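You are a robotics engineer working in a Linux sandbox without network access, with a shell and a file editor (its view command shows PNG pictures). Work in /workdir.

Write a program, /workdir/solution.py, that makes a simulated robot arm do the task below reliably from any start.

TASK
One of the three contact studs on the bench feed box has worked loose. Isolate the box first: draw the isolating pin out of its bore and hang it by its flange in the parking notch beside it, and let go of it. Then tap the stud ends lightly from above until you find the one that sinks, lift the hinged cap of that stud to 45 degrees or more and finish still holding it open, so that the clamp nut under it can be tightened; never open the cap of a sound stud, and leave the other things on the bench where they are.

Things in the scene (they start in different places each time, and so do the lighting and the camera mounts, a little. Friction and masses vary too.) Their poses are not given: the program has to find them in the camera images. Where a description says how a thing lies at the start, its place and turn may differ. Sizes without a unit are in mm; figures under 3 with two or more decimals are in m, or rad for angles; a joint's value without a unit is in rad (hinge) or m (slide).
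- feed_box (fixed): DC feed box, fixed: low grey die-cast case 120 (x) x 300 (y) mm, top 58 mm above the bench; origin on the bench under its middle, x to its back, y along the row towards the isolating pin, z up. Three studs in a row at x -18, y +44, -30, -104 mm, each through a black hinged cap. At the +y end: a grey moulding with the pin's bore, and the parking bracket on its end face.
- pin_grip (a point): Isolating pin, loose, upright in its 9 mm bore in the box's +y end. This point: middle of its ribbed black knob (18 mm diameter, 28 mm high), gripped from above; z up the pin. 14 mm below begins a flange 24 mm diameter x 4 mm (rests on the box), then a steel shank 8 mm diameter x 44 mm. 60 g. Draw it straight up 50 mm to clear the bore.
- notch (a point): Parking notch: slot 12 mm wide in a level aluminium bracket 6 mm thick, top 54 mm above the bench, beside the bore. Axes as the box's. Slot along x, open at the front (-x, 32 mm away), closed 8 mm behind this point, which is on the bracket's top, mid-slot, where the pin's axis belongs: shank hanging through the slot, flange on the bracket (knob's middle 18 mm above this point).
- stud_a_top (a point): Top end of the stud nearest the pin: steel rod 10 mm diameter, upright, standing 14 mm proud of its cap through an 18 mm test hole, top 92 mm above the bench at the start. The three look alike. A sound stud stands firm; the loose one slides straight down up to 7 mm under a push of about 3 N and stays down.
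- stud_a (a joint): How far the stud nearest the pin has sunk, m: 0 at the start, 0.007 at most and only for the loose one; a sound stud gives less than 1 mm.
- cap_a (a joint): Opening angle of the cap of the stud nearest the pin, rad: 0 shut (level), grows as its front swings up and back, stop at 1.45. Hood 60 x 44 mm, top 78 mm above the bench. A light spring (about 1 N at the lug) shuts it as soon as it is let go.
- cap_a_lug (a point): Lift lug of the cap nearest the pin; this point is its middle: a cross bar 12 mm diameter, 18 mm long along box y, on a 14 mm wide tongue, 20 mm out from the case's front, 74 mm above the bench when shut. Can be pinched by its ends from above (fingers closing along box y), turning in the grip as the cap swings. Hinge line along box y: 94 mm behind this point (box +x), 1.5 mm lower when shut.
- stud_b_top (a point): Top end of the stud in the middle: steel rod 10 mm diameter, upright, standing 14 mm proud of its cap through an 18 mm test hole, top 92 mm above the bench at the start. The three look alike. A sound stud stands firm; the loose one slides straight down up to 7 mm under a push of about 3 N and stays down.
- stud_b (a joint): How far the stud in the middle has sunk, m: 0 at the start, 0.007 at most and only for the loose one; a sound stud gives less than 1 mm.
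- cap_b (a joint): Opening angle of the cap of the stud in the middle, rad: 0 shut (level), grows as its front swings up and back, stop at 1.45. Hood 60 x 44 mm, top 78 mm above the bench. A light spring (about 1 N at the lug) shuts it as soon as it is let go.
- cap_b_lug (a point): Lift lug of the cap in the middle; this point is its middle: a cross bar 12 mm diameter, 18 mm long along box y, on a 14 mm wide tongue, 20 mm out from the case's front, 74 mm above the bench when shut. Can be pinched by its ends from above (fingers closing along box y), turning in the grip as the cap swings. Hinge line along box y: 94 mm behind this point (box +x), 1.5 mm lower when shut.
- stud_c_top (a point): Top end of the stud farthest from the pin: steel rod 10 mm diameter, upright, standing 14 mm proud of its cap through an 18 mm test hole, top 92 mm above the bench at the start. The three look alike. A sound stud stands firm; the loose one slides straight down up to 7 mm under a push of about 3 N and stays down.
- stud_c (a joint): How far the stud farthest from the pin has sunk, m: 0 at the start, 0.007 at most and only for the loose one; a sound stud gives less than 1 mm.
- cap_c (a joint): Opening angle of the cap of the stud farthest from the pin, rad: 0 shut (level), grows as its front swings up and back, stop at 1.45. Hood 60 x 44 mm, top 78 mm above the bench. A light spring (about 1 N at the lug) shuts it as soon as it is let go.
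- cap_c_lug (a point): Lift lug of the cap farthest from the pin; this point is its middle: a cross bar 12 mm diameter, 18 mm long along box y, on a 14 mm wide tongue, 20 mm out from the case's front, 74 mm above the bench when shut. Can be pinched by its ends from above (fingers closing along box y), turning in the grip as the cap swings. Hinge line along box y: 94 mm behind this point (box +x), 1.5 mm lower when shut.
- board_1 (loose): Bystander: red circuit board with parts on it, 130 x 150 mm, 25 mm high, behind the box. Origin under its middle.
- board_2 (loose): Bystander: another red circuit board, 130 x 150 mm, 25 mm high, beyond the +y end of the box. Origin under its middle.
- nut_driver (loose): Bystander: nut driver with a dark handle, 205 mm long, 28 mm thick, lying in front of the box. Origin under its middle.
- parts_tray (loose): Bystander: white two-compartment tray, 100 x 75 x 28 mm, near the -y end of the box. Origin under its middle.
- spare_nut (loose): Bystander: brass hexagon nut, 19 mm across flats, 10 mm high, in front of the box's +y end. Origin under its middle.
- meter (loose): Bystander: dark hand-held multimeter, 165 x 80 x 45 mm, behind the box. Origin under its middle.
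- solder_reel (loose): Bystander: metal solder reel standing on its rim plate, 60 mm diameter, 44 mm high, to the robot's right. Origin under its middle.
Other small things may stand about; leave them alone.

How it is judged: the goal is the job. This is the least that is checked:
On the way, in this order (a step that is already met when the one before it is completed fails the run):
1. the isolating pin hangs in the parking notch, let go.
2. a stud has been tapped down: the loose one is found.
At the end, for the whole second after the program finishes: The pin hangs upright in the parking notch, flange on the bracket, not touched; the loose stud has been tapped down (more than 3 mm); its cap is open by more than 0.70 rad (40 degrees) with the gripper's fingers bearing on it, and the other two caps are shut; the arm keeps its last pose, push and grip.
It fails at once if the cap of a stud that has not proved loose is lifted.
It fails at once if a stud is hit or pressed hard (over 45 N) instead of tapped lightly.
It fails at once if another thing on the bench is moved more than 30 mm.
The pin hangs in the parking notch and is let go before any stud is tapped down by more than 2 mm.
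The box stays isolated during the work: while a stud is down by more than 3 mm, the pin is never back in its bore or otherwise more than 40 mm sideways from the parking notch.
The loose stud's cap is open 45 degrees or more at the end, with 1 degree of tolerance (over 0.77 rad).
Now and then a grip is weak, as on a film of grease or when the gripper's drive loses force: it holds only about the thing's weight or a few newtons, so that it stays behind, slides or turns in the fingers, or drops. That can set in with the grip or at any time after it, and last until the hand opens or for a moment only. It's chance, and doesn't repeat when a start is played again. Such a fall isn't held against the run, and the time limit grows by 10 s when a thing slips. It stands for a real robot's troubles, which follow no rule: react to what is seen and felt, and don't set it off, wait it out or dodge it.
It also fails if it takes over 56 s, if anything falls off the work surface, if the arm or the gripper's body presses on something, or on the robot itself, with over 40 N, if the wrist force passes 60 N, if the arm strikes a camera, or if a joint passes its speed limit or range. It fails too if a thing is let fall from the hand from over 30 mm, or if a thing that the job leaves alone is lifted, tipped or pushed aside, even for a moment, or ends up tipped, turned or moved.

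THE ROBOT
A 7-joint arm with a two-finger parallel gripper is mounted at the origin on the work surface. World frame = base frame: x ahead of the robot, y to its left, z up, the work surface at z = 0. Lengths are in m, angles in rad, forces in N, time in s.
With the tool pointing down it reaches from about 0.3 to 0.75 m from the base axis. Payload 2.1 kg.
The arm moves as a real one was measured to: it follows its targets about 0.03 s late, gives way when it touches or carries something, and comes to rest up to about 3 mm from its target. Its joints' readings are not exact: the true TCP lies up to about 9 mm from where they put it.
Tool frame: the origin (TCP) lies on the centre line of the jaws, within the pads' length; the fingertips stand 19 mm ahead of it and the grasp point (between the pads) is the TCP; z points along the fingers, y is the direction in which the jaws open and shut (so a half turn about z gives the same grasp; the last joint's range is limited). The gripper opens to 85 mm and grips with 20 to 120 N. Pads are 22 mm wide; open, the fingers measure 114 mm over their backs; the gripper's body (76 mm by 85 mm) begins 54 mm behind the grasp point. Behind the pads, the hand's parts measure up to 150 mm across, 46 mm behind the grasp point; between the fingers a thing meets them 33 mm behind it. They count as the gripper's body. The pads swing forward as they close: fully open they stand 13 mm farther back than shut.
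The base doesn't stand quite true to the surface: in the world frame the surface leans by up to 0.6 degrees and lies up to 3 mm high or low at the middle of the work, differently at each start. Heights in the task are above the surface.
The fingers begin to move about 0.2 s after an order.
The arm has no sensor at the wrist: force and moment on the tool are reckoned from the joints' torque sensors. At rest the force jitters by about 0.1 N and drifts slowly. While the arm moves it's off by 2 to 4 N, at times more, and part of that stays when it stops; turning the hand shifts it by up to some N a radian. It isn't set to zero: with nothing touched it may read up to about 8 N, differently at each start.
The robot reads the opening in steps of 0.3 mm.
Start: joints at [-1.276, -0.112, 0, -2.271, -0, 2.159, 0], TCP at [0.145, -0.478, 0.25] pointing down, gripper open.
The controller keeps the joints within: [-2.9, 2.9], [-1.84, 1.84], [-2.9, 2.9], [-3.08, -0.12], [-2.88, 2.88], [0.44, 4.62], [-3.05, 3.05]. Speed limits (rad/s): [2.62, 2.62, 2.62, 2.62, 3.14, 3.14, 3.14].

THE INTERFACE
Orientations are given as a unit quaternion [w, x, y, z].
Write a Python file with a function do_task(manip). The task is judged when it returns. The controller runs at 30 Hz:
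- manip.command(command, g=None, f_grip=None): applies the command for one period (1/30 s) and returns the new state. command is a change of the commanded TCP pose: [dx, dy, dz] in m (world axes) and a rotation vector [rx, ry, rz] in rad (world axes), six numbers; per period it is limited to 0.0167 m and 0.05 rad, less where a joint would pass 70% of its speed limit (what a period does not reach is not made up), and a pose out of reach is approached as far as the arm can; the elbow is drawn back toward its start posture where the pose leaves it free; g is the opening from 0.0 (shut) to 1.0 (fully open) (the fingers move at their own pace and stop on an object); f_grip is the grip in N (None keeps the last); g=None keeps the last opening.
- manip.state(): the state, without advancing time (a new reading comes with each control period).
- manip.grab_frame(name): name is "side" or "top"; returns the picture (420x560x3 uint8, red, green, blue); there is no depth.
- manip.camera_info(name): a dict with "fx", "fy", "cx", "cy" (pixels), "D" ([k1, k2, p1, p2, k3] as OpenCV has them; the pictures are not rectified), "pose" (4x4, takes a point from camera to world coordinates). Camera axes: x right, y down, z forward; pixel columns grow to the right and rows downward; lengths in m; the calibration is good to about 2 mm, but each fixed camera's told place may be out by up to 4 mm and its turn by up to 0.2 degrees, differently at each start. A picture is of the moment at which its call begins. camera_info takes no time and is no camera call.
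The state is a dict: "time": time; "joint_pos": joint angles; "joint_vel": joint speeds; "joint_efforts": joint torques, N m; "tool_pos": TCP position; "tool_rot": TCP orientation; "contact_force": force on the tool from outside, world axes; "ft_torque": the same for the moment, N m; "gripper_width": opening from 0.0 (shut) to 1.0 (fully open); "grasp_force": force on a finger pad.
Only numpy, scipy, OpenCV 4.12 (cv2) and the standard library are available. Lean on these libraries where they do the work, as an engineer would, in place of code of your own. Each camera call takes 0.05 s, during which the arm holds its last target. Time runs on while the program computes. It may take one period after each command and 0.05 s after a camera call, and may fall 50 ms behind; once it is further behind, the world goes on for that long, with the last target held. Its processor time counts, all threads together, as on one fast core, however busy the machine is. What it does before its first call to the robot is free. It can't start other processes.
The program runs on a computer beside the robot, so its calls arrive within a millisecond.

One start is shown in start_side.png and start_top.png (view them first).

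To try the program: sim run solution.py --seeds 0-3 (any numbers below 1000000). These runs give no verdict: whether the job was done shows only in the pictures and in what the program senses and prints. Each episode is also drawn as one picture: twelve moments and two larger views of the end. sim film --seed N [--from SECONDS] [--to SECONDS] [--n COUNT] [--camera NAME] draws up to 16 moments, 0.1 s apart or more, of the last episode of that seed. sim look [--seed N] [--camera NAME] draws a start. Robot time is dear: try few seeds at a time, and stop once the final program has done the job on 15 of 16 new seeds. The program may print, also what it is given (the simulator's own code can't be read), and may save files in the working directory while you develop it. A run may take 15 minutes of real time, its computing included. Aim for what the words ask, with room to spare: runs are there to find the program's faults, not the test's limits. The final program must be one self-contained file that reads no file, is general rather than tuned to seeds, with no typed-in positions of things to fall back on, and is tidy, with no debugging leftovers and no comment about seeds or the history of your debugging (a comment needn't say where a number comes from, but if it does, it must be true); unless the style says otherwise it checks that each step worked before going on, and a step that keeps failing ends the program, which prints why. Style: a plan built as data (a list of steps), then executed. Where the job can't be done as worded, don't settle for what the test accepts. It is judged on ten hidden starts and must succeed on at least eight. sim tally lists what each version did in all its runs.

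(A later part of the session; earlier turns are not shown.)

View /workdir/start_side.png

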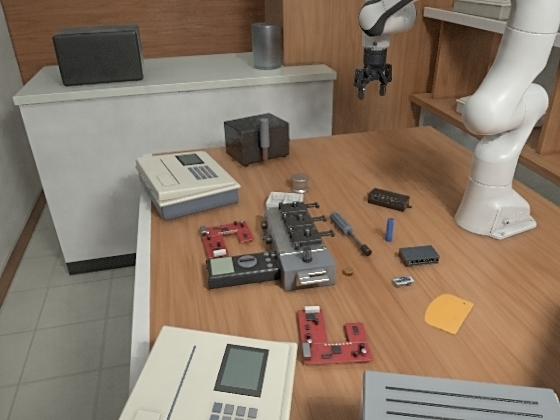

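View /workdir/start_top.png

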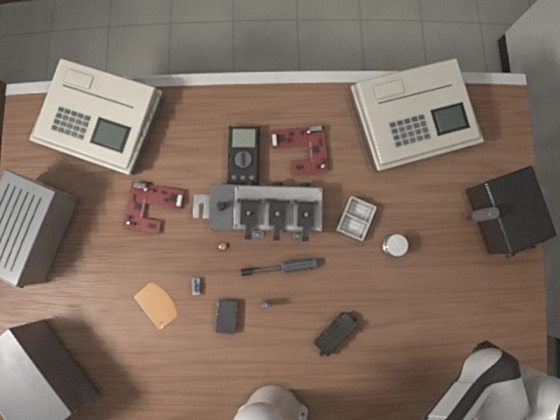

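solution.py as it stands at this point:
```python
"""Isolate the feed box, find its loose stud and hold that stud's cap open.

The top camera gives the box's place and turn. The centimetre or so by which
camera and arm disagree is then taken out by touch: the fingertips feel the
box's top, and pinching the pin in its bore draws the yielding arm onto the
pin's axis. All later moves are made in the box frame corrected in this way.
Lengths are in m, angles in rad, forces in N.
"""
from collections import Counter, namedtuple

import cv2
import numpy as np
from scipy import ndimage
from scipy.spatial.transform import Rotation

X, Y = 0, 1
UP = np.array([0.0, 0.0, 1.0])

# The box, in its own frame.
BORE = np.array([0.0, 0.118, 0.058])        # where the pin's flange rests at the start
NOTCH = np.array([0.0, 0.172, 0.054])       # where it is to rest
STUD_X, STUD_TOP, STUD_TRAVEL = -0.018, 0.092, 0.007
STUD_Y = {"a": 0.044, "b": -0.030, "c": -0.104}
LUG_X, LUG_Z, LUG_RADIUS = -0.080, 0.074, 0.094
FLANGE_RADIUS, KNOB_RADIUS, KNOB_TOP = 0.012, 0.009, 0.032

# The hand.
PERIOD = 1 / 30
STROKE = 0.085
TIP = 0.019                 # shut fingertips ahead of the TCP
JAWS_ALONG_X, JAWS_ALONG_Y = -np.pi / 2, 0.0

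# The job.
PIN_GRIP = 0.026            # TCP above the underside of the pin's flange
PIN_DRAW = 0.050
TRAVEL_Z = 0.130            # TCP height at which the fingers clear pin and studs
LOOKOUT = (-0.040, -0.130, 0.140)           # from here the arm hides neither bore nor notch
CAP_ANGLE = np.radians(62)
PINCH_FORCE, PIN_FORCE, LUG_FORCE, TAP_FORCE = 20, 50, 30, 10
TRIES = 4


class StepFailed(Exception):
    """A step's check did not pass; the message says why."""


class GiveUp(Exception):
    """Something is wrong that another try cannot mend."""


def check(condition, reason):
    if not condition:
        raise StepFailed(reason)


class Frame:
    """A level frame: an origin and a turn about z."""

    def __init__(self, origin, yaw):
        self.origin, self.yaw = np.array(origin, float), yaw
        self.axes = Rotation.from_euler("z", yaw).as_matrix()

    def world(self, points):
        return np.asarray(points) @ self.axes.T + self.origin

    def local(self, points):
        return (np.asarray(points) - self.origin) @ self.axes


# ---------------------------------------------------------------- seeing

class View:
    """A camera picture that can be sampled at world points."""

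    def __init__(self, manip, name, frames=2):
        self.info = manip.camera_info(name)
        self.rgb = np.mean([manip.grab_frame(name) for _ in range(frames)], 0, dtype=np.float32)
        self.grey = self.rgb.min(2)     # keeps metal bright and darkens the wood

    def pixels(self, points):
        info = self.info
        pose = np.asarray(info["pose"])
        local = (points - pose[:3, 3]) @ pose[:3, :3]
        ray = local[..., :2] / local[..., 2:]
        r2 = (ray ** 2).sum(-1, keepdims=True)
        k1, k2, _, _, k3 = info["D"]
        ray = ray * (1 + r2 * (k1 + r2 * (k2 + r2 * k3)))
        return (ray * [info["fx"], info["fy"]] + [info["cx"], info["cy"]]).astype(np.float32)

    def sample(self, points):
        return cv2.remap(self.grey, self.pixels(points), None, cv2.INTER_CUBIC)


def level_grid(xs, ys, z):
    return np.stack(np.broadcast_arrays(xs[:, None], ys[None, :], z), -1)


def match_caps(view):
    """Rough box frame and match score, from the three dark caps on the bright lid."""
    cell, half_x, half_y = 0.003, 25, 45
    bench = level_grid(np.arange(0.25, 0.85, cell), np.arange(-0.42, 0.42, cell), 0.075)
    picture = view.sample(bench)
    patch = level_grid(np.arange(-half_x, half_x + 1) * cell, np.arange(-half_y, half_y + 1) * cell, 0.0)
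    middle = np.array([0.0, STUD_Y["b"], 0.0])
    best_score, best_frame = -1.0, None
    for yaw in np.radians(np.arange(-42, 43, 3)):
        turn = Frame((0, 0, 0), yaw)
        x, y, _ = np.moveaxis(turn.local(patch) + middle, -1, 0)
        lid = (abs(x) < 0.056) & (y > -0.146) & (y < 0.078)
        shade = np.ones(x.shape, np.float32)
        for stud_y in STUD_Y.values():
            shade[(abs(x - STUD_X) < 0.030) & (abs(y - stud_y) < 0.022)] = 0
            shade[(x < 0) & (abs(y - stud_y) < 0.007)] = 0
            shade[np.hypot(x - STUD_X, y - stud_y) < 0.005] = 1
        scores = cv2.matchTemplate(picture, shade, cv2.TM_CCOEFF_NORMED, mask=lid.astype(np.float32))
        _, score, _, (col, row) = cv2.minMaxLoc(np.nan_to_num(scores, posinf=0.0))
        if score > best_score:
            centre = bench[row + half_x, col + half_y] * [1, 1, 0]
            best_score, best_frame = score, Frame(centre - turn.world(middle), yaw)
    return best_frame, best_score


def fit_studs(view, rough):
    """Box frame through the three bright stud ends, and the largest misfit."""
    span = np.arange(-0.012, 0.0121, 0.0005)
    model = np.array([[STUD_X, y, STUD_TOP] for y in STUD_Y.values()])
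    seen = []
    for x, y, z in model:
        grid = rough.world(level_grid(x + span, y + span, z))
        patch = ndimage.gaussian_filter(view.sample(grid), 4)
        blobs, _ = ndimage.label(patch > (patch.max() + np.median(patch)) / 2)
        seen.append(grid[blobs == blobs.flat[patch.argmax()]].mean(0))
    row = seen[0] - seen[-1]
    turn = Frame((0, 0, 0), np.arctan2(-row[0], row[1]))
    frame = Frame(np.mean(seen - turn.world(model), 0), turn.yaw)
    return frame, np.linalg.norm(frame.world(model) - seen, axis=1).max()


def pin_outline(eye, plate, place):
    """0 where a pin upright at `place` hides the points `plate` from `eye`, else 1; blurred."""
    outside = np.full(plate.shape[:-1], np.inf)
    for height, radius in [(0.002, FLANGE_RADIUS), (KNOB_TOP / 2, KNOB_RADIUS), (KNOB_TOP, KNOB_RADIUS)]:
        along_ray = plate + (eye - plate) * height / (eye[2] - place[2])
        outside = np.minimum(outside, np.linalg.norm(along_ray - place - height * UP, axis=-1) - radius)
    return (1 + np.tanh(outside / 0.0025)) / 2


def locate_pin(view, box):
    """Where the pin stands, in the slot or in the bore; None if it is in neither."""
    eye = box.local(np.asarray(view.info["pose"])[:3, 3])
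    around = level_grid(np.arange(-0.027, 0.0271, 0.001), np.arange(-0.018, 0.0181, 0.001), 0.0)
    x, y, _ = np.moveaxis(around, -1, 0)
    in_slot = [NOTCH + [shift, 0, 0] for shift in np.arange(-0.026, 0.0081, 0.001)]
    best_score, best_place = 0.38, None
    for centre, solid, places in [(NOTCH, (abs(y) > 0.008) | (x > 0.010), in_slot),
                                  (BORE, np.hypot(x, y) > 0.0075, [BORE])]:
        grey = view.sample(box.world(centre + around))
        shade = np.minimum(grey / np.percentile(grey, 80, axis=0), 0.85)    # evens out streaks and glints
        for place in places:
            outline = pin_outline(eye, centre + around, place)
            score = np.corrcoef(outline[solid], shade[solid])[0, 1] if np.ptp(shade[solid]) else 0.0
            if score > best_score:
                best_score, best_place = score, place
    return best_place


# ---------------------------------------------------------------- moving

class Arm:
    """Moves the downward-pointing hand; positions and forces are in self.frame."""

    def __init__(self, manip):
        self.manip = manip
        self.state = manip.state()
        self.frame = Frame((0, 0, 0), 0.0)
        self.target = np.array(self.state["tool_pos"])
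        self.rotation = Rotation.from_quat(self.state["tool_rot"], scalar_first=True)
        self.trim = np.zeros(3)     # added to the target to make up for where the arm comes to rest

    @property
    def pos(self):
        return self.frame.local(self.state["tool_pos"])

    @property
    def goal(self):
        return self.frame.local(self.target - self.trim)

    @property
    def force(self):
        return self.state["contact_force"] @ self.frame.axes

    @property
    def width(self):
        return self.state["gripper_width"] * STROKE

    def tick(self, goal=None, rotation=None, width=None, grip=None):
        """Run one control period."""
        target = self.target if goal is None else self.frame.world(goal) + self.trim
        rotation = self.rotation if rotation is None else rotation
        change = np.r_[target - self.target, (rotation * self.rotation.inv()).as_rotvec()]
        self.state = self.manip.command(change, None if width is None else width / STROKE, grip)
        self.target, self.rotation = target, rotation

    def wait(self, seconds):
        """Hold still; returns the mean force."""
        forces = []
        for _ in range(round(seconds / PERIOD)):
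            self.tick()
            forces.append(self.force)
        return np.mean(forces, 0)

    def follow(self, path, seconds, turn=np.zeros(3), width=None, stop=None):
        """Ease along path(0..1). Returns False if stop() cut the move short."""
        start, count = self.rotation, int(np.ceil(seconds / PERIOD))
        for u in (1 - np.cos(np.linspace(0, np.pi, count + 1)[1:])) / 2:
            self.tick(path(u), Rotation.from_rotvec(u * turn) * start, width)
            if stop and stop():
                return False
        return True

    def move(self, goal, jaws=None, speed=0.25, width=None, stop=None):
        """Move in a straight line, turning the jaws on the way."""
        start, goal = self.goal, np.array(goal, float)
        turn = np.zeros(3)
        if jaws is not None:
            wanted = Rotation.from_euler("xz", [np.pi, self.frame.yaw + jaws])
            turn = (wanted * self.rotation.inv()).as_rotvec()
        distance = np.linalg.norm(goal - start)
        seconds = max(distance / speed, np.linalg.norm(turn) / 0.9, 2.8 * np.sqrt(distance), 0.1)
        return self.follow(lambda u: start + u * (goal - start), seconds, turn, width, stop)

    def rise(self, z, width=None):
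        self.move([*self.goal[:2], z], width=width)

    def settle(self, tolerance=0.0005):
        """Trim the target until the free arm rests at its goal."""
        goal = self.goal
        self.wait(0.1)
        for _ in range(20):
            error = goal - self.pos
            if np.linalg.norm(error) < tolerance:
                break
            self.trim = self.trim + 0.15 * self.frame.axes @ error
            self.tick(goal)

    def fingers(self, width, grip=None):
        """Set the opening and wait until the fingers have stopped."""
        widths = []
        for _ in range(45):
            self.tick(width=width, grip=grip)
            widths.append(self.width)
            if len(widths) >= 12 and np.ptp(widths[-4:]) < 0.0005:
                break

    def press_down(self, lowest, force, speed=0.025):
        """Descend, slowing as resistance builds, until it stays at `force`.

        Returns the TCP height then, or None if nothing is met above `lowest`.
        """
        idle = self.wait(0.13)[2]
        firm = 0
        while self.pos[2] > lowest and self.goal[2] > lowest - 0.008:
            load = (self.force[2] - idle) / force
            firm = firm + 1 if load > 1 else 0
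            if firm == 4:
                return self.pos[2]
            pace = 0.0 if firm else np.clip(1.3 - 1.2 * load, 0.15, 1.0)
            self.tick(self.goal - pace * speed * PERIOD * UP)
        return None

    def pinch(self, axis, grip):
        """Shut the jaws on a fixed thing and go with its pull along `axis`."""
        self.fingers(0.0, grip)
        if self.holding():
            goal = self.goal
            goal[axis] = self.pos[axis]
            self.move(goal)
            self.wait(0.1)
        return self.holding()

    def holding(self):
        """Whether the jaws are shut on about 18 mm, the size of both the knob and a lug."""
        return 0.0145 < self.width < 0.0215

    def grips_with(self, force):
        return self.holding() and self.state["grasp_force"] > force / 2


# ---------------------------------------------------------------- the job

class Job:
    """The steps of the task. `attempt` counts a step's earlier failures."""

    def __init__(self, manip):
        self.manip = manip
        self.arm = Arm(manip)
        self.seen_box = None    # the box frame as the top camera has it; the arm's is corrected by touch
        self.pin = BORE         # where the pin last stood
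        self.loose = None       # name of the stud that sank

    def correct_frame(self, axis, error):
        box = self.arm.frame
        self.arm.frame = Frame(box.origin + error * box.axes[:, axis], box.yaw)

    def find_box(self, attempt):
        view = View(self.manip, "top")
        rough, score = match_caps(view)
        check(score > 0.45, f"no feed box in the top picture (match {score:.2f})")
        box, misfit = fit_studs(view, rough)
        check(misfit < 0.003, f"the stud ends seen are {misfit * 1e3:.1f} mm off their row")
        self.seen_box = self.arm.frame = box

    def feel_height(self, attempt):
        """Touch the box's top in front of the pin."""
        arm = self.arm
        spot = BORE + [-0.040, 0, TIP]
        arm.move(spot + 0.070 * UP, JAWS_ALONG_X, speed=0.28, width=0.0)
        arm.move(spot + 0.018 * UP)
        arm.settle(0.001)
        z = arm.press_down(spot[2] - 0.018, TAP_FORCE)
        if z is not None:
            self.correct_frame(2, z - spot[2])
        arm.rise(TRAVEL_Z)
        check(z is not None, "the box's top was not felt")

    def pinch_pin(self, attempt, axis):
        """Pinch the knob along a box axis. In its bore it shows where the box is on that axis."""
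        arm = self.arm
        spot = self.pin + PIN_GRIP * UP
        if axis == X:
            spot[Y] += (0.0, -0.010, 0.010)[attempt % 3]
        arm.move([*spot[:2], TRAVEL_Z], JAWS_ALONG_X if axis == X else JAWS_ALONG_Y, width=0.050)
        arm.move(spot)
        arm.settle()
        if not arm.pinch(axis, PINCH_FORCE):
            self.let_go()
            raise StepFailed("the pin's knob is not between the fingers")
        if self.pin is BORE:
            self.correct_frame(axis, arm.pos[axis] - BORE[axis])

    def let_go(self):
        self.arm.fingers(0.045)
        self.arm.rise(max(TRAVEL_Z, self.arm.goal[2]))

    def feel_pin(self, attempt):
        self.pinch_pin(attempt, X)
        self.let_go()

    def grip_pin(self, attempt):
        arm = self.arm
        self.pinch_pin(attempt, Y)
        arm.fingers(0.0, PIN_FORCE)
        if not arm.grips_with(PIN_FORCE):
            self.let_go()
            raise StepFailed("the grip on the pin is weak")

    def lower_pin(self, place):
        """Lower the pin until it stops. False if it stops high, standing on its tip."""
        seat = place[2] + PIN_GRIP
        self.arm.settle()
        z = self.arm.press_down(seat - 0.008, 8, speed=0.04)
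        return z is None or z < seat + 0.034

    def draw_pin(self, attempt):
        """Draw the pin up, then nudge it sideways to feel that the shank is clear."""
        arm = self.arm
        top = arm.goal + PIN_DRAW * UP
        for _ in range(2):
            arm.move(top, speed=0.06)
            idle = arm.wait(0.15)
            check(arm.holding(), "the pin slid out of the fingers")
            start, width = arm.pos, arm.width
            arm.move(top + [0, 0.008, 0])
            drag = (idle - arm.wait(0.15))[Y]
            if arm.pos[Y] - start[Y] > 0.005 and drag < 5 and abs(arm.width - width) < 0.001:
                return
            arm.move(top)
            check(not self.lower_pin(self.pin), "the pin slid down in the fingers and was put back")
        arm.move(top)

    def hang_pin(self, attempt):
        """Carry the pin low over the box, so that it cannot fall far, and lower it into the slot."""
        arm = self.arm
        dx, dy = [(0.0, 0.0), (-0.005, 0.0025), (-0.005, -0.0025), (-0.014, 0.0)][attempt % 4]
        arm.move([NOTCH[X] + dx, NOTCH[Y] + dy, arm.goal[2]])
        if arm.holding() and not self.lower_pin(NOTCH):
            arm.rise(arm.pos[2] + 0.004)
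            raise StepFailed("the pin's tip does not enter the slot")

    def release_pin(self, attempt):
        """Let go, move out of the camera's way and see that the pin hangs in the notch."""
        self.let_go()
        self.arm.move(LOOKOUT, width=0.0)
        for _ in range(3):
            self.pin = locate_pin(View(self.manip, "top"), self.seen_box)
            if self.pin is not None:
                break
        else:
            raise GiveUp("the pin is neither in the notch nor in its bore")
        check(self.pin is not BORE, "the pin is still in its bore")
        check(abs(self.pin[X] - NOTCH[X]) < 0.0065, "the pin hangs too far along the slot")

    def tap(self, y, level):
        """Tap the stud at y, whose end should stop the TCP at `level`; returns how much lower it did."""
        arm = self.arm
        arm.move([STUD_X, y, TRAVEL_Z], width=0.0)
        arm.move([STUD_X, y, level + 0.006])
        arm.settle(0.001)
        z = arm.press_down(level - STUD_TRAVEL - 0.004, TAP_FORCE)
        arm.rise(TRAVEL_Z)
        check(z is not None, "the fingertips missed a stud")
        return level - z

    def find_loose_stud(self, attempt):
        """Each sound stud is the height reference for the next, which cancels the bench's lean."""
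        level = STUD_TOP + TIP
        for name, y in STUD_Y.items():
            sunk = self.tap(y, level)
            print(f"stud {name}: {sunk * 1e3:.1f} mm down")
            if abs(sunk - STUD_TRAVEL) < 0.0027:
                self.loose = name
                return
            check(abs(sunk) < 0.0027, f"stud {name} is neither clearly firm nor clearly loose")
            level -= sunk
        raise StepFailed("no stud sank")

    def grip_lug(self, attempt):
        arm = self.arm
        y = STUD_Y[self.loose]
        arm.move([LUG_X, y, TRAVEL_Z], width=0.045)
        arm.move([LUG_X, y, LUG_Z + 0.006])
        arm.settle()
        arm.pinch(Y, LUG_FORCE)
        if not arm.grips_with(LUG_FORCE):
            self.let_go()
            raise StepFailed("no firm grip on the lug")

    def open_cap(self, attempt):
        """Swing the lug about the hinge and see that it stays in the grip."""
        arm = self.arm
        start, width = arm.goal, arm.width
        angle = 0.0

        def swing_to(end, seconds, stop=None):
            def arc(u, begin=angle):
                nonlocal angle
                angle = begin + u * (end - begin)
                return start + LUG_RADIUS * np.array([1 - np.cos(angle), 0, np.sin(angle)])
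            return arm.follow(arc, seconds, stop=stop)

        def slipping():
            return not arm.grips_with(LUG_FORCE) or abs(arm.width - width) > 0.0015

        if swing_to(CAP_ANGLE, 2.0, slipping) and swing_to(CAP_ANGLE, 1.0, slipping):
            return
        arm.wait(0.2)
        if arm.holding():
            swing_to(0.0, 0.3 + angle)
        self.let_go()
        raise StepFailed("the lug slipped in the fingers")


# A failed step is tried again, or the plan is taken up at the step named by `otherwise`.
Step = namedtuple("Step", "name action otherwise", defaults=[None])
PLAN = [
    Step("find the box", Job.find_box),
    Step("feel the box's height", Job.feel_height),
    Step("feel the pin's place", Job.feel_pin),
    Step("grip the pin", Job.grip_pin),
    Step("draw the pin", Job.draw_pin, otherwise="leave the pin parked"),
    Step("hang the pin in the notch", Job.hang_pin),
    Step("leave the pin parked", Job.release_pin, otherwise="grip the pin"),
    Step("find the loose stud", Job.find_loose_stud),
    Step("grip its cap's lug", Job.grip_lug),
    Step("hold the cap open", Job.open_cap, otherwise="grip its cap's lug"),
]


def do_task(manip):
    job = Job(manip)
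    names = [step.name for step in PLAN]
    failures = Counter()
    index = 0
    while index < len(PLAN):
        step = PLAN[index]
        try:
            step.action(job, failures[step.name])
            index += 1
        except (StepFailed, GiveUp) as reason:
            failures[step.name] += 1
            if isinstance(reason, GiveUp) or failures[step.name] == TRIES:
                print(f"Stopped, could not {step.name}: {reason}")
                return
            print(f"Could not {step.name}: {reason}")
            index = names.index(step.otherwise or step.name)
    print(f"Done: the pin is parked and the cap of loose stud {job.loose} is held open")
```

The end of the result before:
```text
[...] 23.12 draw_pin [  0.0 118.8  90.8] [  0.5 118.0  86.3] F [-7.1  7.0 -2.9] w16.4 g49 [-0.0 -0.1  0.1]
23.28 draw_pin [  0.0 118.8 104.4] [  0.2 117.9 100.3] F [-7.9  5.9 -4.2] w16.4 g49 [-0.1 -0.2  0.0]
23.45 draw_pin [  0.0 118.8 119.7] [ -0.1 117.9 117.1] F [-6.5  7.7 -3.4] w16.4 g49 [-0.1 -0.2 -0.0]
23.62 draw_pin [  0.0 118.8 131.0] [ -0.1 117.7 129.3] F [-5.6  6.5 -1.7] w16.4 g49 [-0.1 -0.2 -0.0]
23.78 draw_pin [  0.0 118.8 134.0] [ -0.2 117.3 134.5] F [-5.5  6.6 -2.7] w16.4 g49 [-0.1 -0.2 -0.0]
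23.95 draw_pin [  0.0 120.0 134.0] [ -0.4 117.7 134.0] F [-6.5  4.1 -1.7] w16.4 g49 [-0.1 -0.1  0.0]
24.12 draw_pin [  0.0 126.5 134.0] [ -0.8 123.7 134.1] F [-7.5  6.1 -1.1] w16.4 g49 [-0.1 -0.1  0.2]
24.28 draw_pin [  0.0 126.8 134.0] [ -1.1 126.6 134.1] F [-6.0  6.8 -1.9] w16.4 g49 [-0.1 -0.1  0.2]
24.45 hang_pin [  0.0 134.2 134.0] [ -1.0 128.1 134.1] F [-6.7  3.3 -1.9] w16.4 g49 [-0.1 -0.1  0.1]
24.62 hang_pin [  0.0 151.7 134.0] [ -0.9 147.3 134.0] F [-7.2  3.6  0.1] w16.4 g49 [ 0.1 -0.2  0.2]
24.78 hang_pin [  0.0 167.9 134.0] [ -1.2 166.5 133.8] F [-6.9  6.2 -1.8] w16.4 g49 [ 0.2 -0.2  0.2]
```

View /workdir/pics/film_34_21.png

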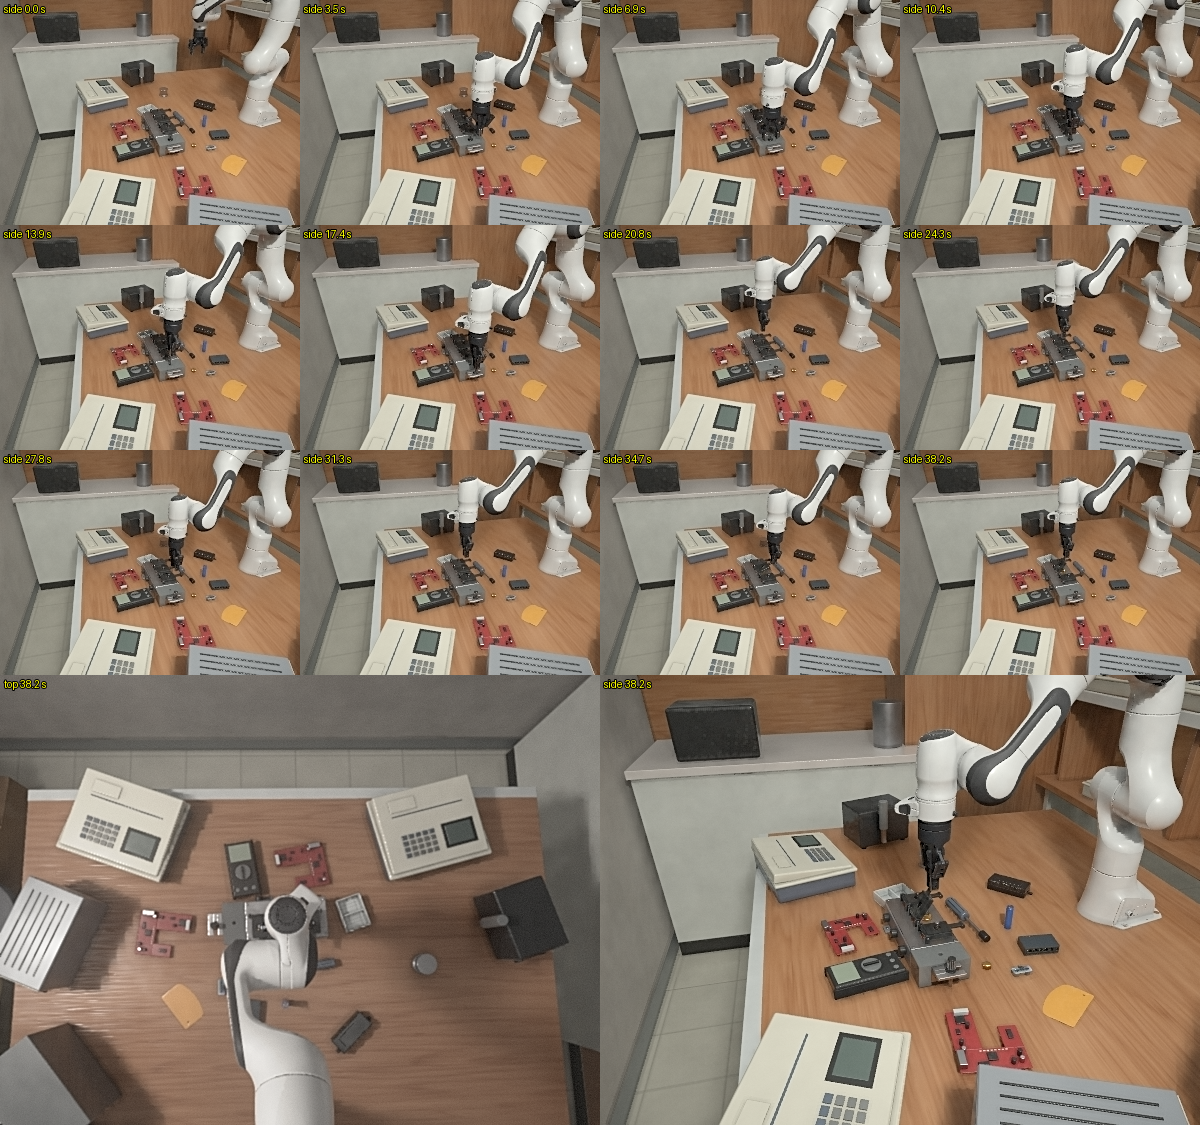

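```bash
cd /workdir; python - <<'E'
s=open('solution.py').read()
def r(a,b):
    global s
    assert s.count(a)==1,a
    s=s.replace(a,b)
r("[(0.0, 0.0), (-0.005, 0.0025), (-0.005, -0.0025), (-0.014, 0.0)][attempt % 4]","SLOT_SEARCH[attempt]")
r("TRIES = 4\n","KNOB_SEARCH = [0.0, 0.0, -0.010, 0.010]     # shift along y at each try\nSLOT_SEARCH = [(0.0, 0.0), (0.0, 0.003), (0.0, -0.003), (-0.010, 0.0), (0.0, 0.006), (0.0, -0.006)]\n")
r("(0.0, -0.010, 0.010)[attempt % 3]","KNOB_SEARCH[attempt]")
r('"name action otherwise", defaults=[None]','"name action otherwise tries", defaults=[None, 4]')
r("Job.feel_pin),","Job.feel_pin, tries=len(KNOB_SEARCH)),")
r("Job.hang_pin),","Job.hang_pin, tries=len(SLOT_SEARCH)),")
r("== TRIES","== step.tries")
r('''        arm.move(top)

    def hang''','''        arm.move(top)       # it stood on its tip when lowered, so the shank is out

    def hang''')
r("# The box, in its own frame.","# The box, in its own frame. The places of bore and notch on it were measured.")
open('solution.py','w').write(s)
E
sim run solution.py --seeds 100-107 | grep -v -e printed
```

```text
seed 100: ran (31.98 s, 0.08 s of it while the program computed)
  peaks (forces smoothed over 0.04 s; joint_speed as a share of its limit): {'wrist_N': 10.86, 'joint_speed': 0.43}
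    stud a: -0.0 mm down
    stud b: 6.8 mm down
    Done: the pin is parked and the cap of loose stud b is held open
seed 101: ran (32.13 s, 0.07 s of it while the program computed)
  peaks (forces smoothed over 0.04 s; joint_speed as a share of its limit): {'wrist_N': 11.65, 'joint_speed': 0.44}
    stud a: -0.6 mm down
    stud b: 6.3 mm down
    Done: the pin is parked and the cap of loose stud b is held open
seed 102: ran (32.25 s, 0.05 s of it while the program computed)
  peaks (forces smoothed over 0.04 s; joint_speed as a share of its limit): {'wrist_N': 10.67, 'joint_speed': 0.43}
    stud a: 0.6 mm down
    stud b: 7.3 mm down
    Done: the pin is parked and the cap of loose stud b is held open
seed 103: ran (29.12 s, 0.06 s of it while the program computed)
  peaks (forces smoothed over 0.04 s; joint_speed as a share of its limit): {'wrist_N': 13.66, 'joint_speed': 0.44}
    stud a: 6.5 mm down
    Done: the pin is parked and the cap of loose stud a is held open
seed 104: ran (29.41 s, 0.11 s of it while the program computed)
  peaks (forces smoothed over 0.04 s; joint_speed as a share of its limit): {'wrist_N': 11.37, 'joint_speed': 0.44}
    stud a: 7.2 mm down
    Done: the pin is parked and the cap of loose stud a is held open
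seed 105: ran (34.9 s, 0.13 s of it while the program computed)
  peaks (forces smoothed over 0.04 s; joint_speed as a share of its limit): {'wrist_N': 12.33, 'joint_speed': 0.43}
    stud a: 0.1 mm down
    stud b: -0.1 mm down
    stud c: 6.6 mm down
    Done: the pin is parked and the cap of loose stud c is held open
seed 106: ran (34.53 s)
  peaks (forces smoothed over 0.04 s; joint_speed as a share of its limit): {'wrist_N': 11.25, 'joint_speed': 0.44}
    stud a: 0.0 mm down
    stud b: 0.3 mm down
    stud c: 6.7 mm down
    Done: the pin is parked and the cap of loose stud c is held open
seed 107: ran (35.53 s, 0.09 s of it while the program computed)
  peaks (forces smoothed over 0.04 s; joint_speed as a share of its limit): {'wrist_N': 11.05, 'joint_speed': 0.43}
    Could not grip the pin: the grip on the pin is weak
    stud a: -0.3 mm down
    stud b: 6.6 mm down
    Done: the pin is parked and the cap of loose stud b is held open
seed 100 drawn, picture: /workdir/pics/film_45_100.png
seed 101 drawn, picture: /workdir/pics/film_45_101.png
seed 102 drawn, picture: /workdir/pics/film_45_102.png
seed 103 drawn, picture: /workdir/pics/film_45_103.png
seed 104 drawn, picture: /workdir/pics/film_45_104.png
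seed 105 drawn, picture: /workdir/pics/film_45_105.png
seed 106 drawn, picture: /workdir/pics/film_45_106.png
seed 107 drawn, picture: /workdir/pics/film_45_107.png
8 run
```

```bash
cd /workdir; sim run solution.py --seeds 108-115 | grep -v -e printed -e drawn; python - <<'E'
import cv2,glob,numpy as np
T=[]
for s in range(100,116):
    im=cv2.imread(glob.glob('pics/film_*_%d.png'%s)[-1])[675:,600:]
    c=cv2.resize(im[160:360,240:450],None,fx=2.1,fy=2.1,interpolation=cv2.INTER_CUBIC);cv2.putText(c,str(s),(5,20),0,.7,(0,255,255),2);T.append(c)
cv2.imwrite('pics/ends.png',np.vstack([np.hstack(T[i:i+4]) for i in range(0,16,4)]))
E
```

View /workdir/pics/ends.png

```text
seed 108: ran (32.44 s, 0.11 s of it while the program computed)
  peaks (forces smoothed over 0.04 s; joint_speed as a share of its limit): {'wrist_N': 11.09, 'joint_speed': 0.43}
    stud a: -0.0 mm down
    stud b: 7.0 mm down
    Done: the pin is parked and the cap of loose stud b is held open
seed 109: ran (29.54 s, 0.11 s of it while the program computed)
  peaks (forces smoothed over 0.04 s; joint_speed as a share of its limit): {'wrist_N': 9.09, 'joint_speed': 0.43}
    stud a: 6.0 mm down
    Done: the pin is parked and the cap of loose stud a is held open
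seed 110: ran (35.04 s, 0.11 s of it while the program computed)
  peaks (forces smoothed over 0.04 s; joint_speed as a share of its limit): {'wrist_N': 13.8, 'joint_speed': 0.44}
    stud a: -0.6 mm down
    stud b: 0.0 mm down
    stud c: 6.7 mm down
    Done: the pin is parked and the cap of loose stud c is held open
seed 111: ran (34.49 s, 0.06 s of it while the program computed)
  peaks (forces smoothed over 0.04 s; joint_speed as a share of its limit): {'wrist_N': 11.85, 'joint_speed': 0.44}
    stud a: -0.4 mm down
    stud b: -0.5 mm down
    stud c: 6.2 mm down
    Done: the pin is parked and the cap of loose stud c is held open
seed 112: ran (29.97 s, 0.11 s of it while the program computed)
  peaks (forces smoothed over 0.04 s; joint_speed as a share of its limit): {'wrist_N': 9.94, 'joint_speed': 0.43}
    stud a: 6.2 mm down
    Done: the pin is parked and the cap of loose stud a is held open
seed 113: ran (34.93 s, 0.1 s of it while the program computed)
  peaks (forces smoothed over 0.04 s; joint_speed as a share of its limit): {'wrist_N': 12.0, 'joint_speed': 0.44}
    stud a: 0.1 mm down
    stud b: 0.1 mm down
    stud c: 6.8 mm down
    Done: the pin is parked and the cap of loose stud c is held open
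seed 114: ran (29.24 s, 0.11 s of it while the program computed)
  peaks (forces smoothed over 0.04 s; joint_speed as a share of its limit): {'wrist_N': 9.05, 'joint_speed': 0.43}
    stud a: 6.4 mm down
    Done: the pin is parked and the cap of loose stud a is held open
seed 115: ran (32.2 s, 0.07 s of it while the program computed)
  peaks (forces smoothed over 0.04 s; joint_speed as a share of its limit): {'wrist_N': 12.29, 'joint_speed': 0.44}
    stud a: -0.2 mm down
    stud b: 6.4 mm down
    Done: the pin is parked and the cap of loose stud b is held open
8 run
```

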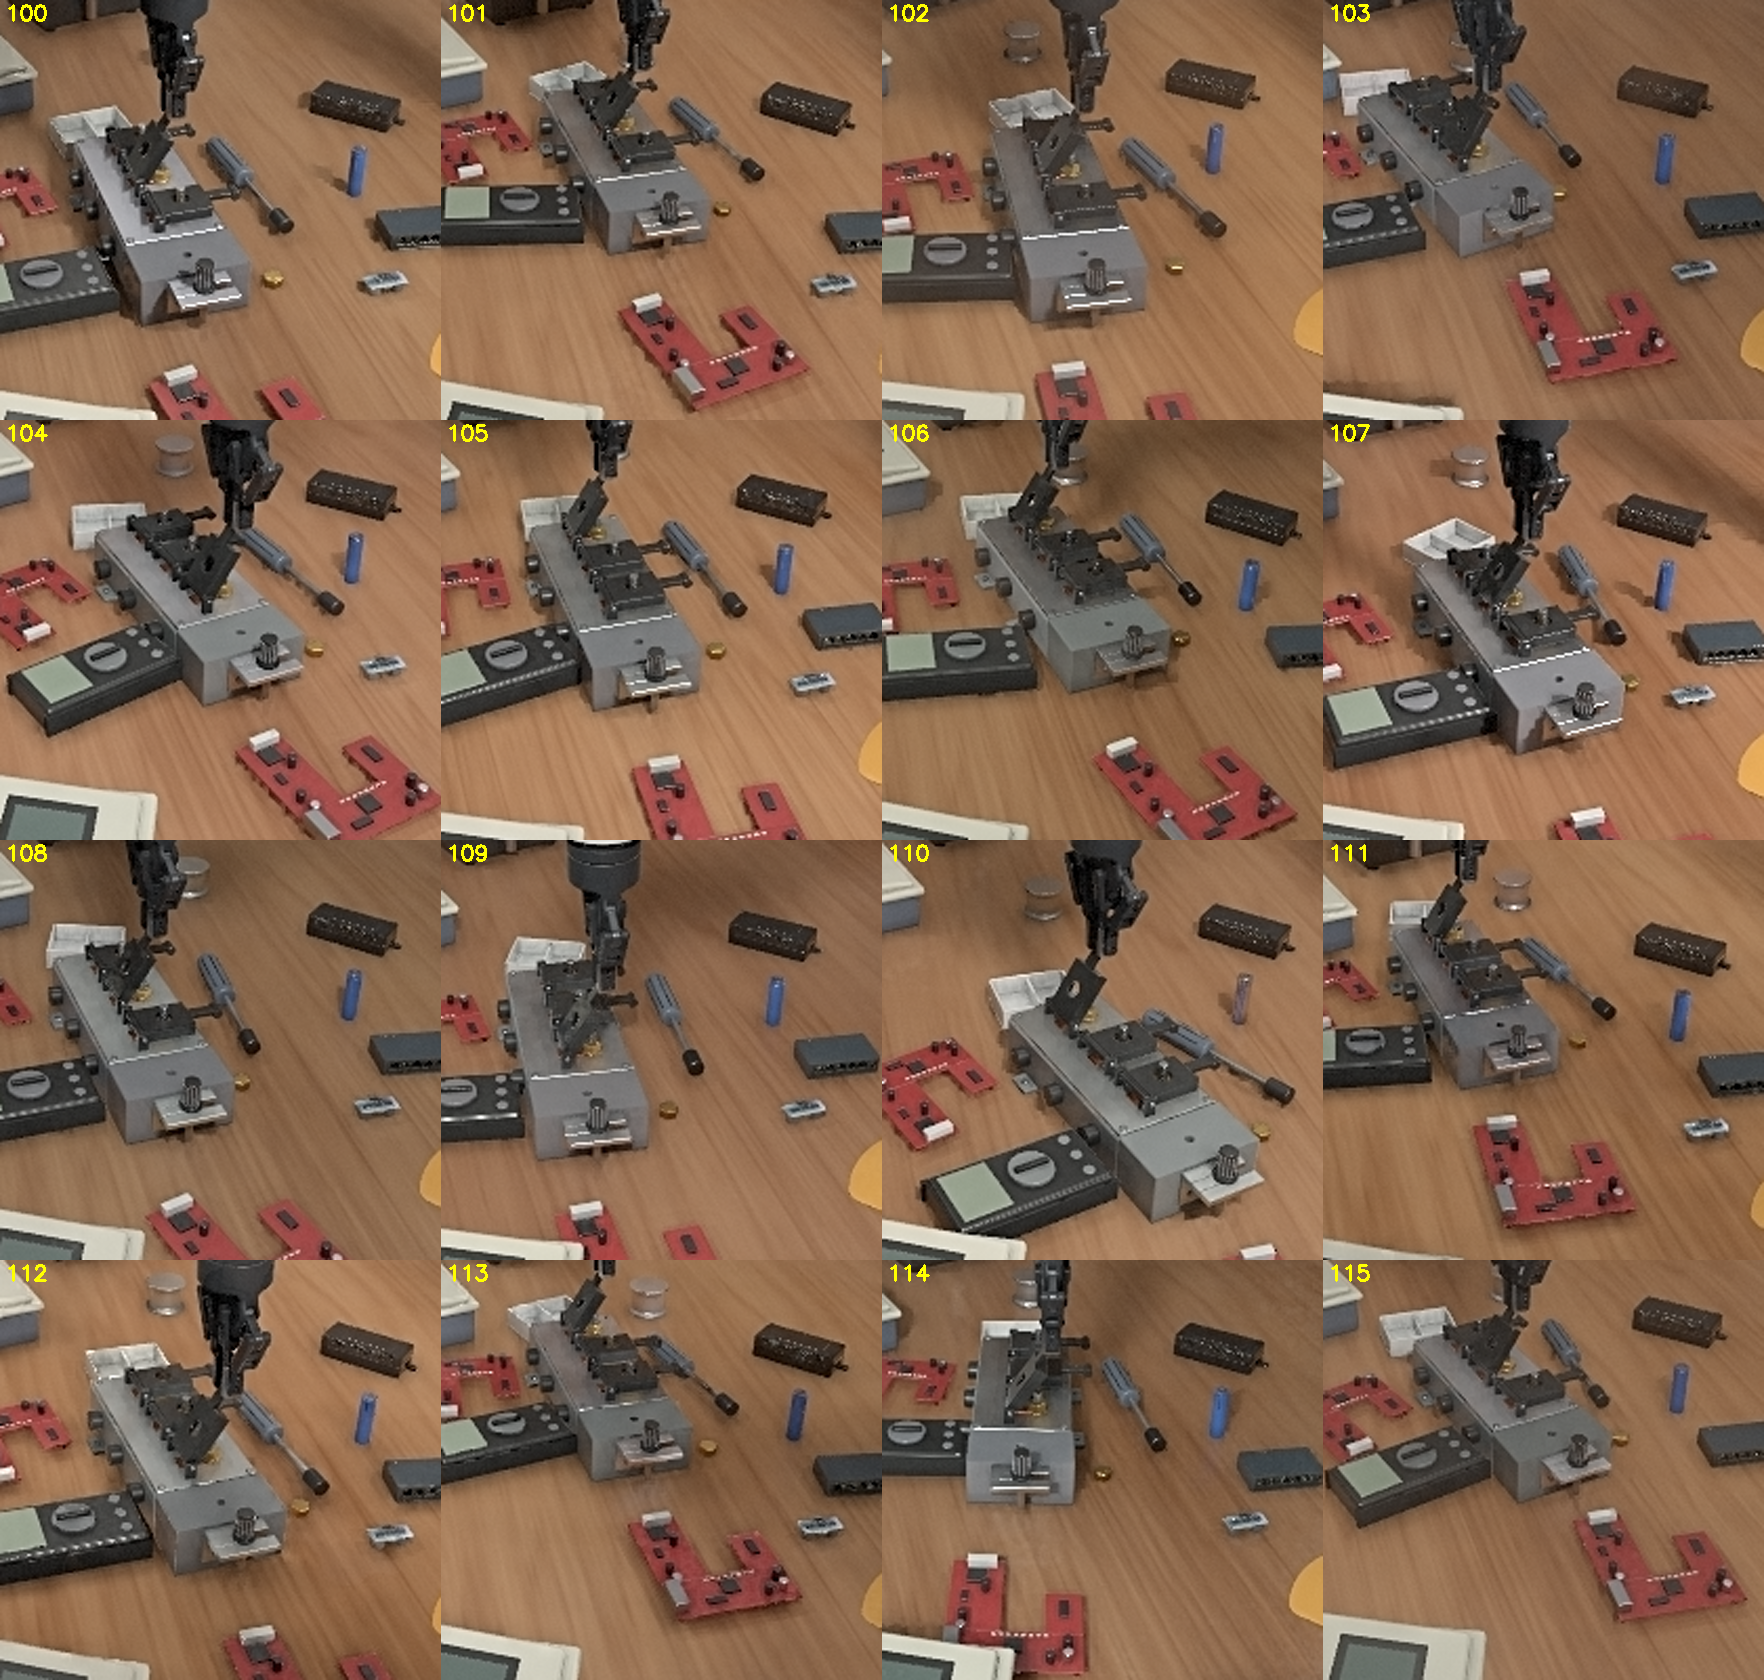

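```bash
cd /workdir; sim tally | tail -20; sed -n 1,50p solution.py; grep -n -e print -e 'open(' solution.py; sed -n '/^def pin_outline/,/^class Arm/p' solution.py
```

```text
version 1, grab.py: 2 runs, on seeds 0-1; peak wrist force 0 N, highest fall 0 mm, largest shift of a thing to be left alone 0 mm
version 2, grab.py: 14 runs, on seeds 2-15; peak wrist force 0 N, highest fall 0 mm, largest shift of a thing to be left alone 0 mm
version 3, exp1.py: 2 runs, on seeds 0-1; peak wrist force 16 N, highest fall 0 mm, largest shift of a thing to be left alone 0 mm
version 4, dev.py: 12 runs, on seeds 0-3,6-13; peak wrist force 12 N, highest fall 0 mm, largest shift of a thing to be left alone 0 mm
version 5, exp2.py: 2 runs, on seeds 4-5; peak wrist force 10 N, highest fall 0 mm, largest shift of a thing to be left alone 0 mm
version 6, injA.py: 1 runs, on seeds 20; peak wrist force 11 N, highest fall 18 mm, largest shift of a thing to be left alone 0 mm
version 7, injB.py: 1 runs, on seeds 21; peak wrist force 11 N, highest fall 29 mm, largest shift of a thing to be left alone 0 mm
version 8, injC.py: 1 runs, on seeds 22; peak wrist force 12 N, highest fall 0 mm, largest shift of a thing to be left alone 0 mm
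version 9, injD.py: 1 runs, on seeds 23; peak wrist force 11 N, highest fall 36 mm, largest shift of a thing to be left alone 0 mm
version 10, injE.py: 1 runs, on seeds 24; peak wrist force 11 N, highest fall 0 mm, largest shift of a thing to be left alone 0 mm
version 11, solution.py as it stands: 16 runs, on seeds 100-115; peak wrist force 14 N, highest fall 0 mm, largest shift of a thing to be left alone 0 mm
"""Isolate the feed box, find its loose stud and hold that stud's cap open.

The top camera gives the box's place and turn. The centimetre or so by which
camera and arm disagree is then taken out by touch: the fingertips feel the
box's top, and pinching the pin in its bore draws the yielding arm onto the
pin's axis. All later moves are made in the box frame corrected in this way.
Lengths are in m, angles in rad, forces in N.
"""
from collections import Counter, namedtuple

import cv2
import numpy as np
from scipy import ndimage
from scipy.spatial.transform import Rotation

X, Y = 0, 1
UP = np.array([0.0, 0.0, 1.0])

# The box, in its own frame. The places of bore and notch on it were measured.
BORE = np.array([0.0, 0.118, 0.058])        # where the pin's flange rests at the start
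NOTCH = np.array([0.0, 0.172, 0.054])       # where it is to rest
STUD_X, STUD_TOP, STUD_TRAVEL = -0.018, 0.092, 0.007
STUD_Y = {"a": 0.044, "b": -0.030, "c": -0.104}
LUG_X, LUG_Z, LUG_RADIUS = -0.080, 0.074, 0.094
FLANGE_RADIUS, KNOB_RADIUS, KNOB_TOP = 0.012, 0.009, 0.032

# The hand.
PERIOD = 1 / 30
STROKE = 0.085
TIP = 0.019                 # shut fingertips ahead of the TCP
JAWS_ALONG_X, JAWS_ALONG_Y = -np.pi / 2, 0.0

# The job.
PIN_GRIP = 0.026            # TCP above the underside of the pin's flange
PIN_DRAW = 0.050
TRAVEL_Z = 0.130            # TCP height at which the fingers clear pin and studs
LOOKOUT = (-0.040, -0.130, 0.140)           # from here the arm hides neither bore nor notch
CAP_ANGLE = np.radians(62)
PINCH_FORCE, PIN_FORCE, LUG_FORCE, TAP_FORCE = 20, 50, 30, 10
KNOB_SEARCH = [0.0, 0.0, -0.010, 0.010]     # shift along y at each try
SLOT_SEARCH = [(0.0, 0.0), (0.0, 0.003), (0.0, -0.003), (-0.010, 0.0), (0.0, 0.006), (0.0, -0.006)]


class StepFailed(Exception):
    """A step's check did not pass; the message says why."""


class GiveUp(Exception):
    """Something is wrong that another try cannot mend."""

420:            print(f"stud {name}: {sunk * 1e3:.1f} mm down")
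493:                print(f"Stopped, could not {step.name}: {reason}")
495:            print(f"Could not {step.name}: {reason}")
497:    print(f"Done: the pin is parked and the cap of loose stud {job.loose} is held open")
def pin_outline(eye, plate, place):
    """0 where a pin upright at `place` hides the points `plate` from `eye`, else 1; blurred."""
    outside = np.full(plate.shape[:-1], np.inf)
    for height, radius in [(0.002, FLANGE_RADIUS), (KNOB_TOP / 2, KNOB_RADIUS), (KNOB_TOP, KNOB_RADIUS)]:
        along_ray = plate + (eye - plate) * height / (eye[2] - place[2])
        outside = np.minimum(outside, np.linalg.norm(along_ray - place - height * UP, axis=-1) - radius)
    return (1 + np.tanh(outside / 0.0025)) / 2


def locate_pin(view, box):
    """Where the pin stands, in the slot or in the bore; None if it is in neither."""
    eye = box.local(np.asarray(view.info["pose"])[:3, 3])
    around = level_grid(np.arange(-0.027, 0.0271, 0.001), np.arange(-0.018, 0.0181, 0.001), 0.0)
    x, y, _ = np.moveaxis(around, -1, 0)
    in_slot = [NOTCH + [shift, 0, 0] for shift in np.arange(-0.026, 0.0081, 0.001)]
    best_score, best_place = 0.38, None
    for centre, solid, places in [(NOTCH, (abs(y) > 0.008) | (x > 0.010), in_slot),
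                                  (BORE, np.hypot(x, y) > 0.0075, [BORE])]:
        grey = view.sample(box.world(centre + around))
        shade = np.minimum(grey / np.percentile(grey, 80, axis=0), 0.85)    # evens out streaks and glints
        for place in places:
            outline = pin_outline(eye, centre + around, place)
            score = np.corrcoef(outline[solid], shade[solid])[0, 1] if np.ptp(shade[solid]) else 0.0
            if score > best_score:
                best_score, best_place = score, place
    return best_place


# ---------------------------------------------------------------- moving

class Arm:
```

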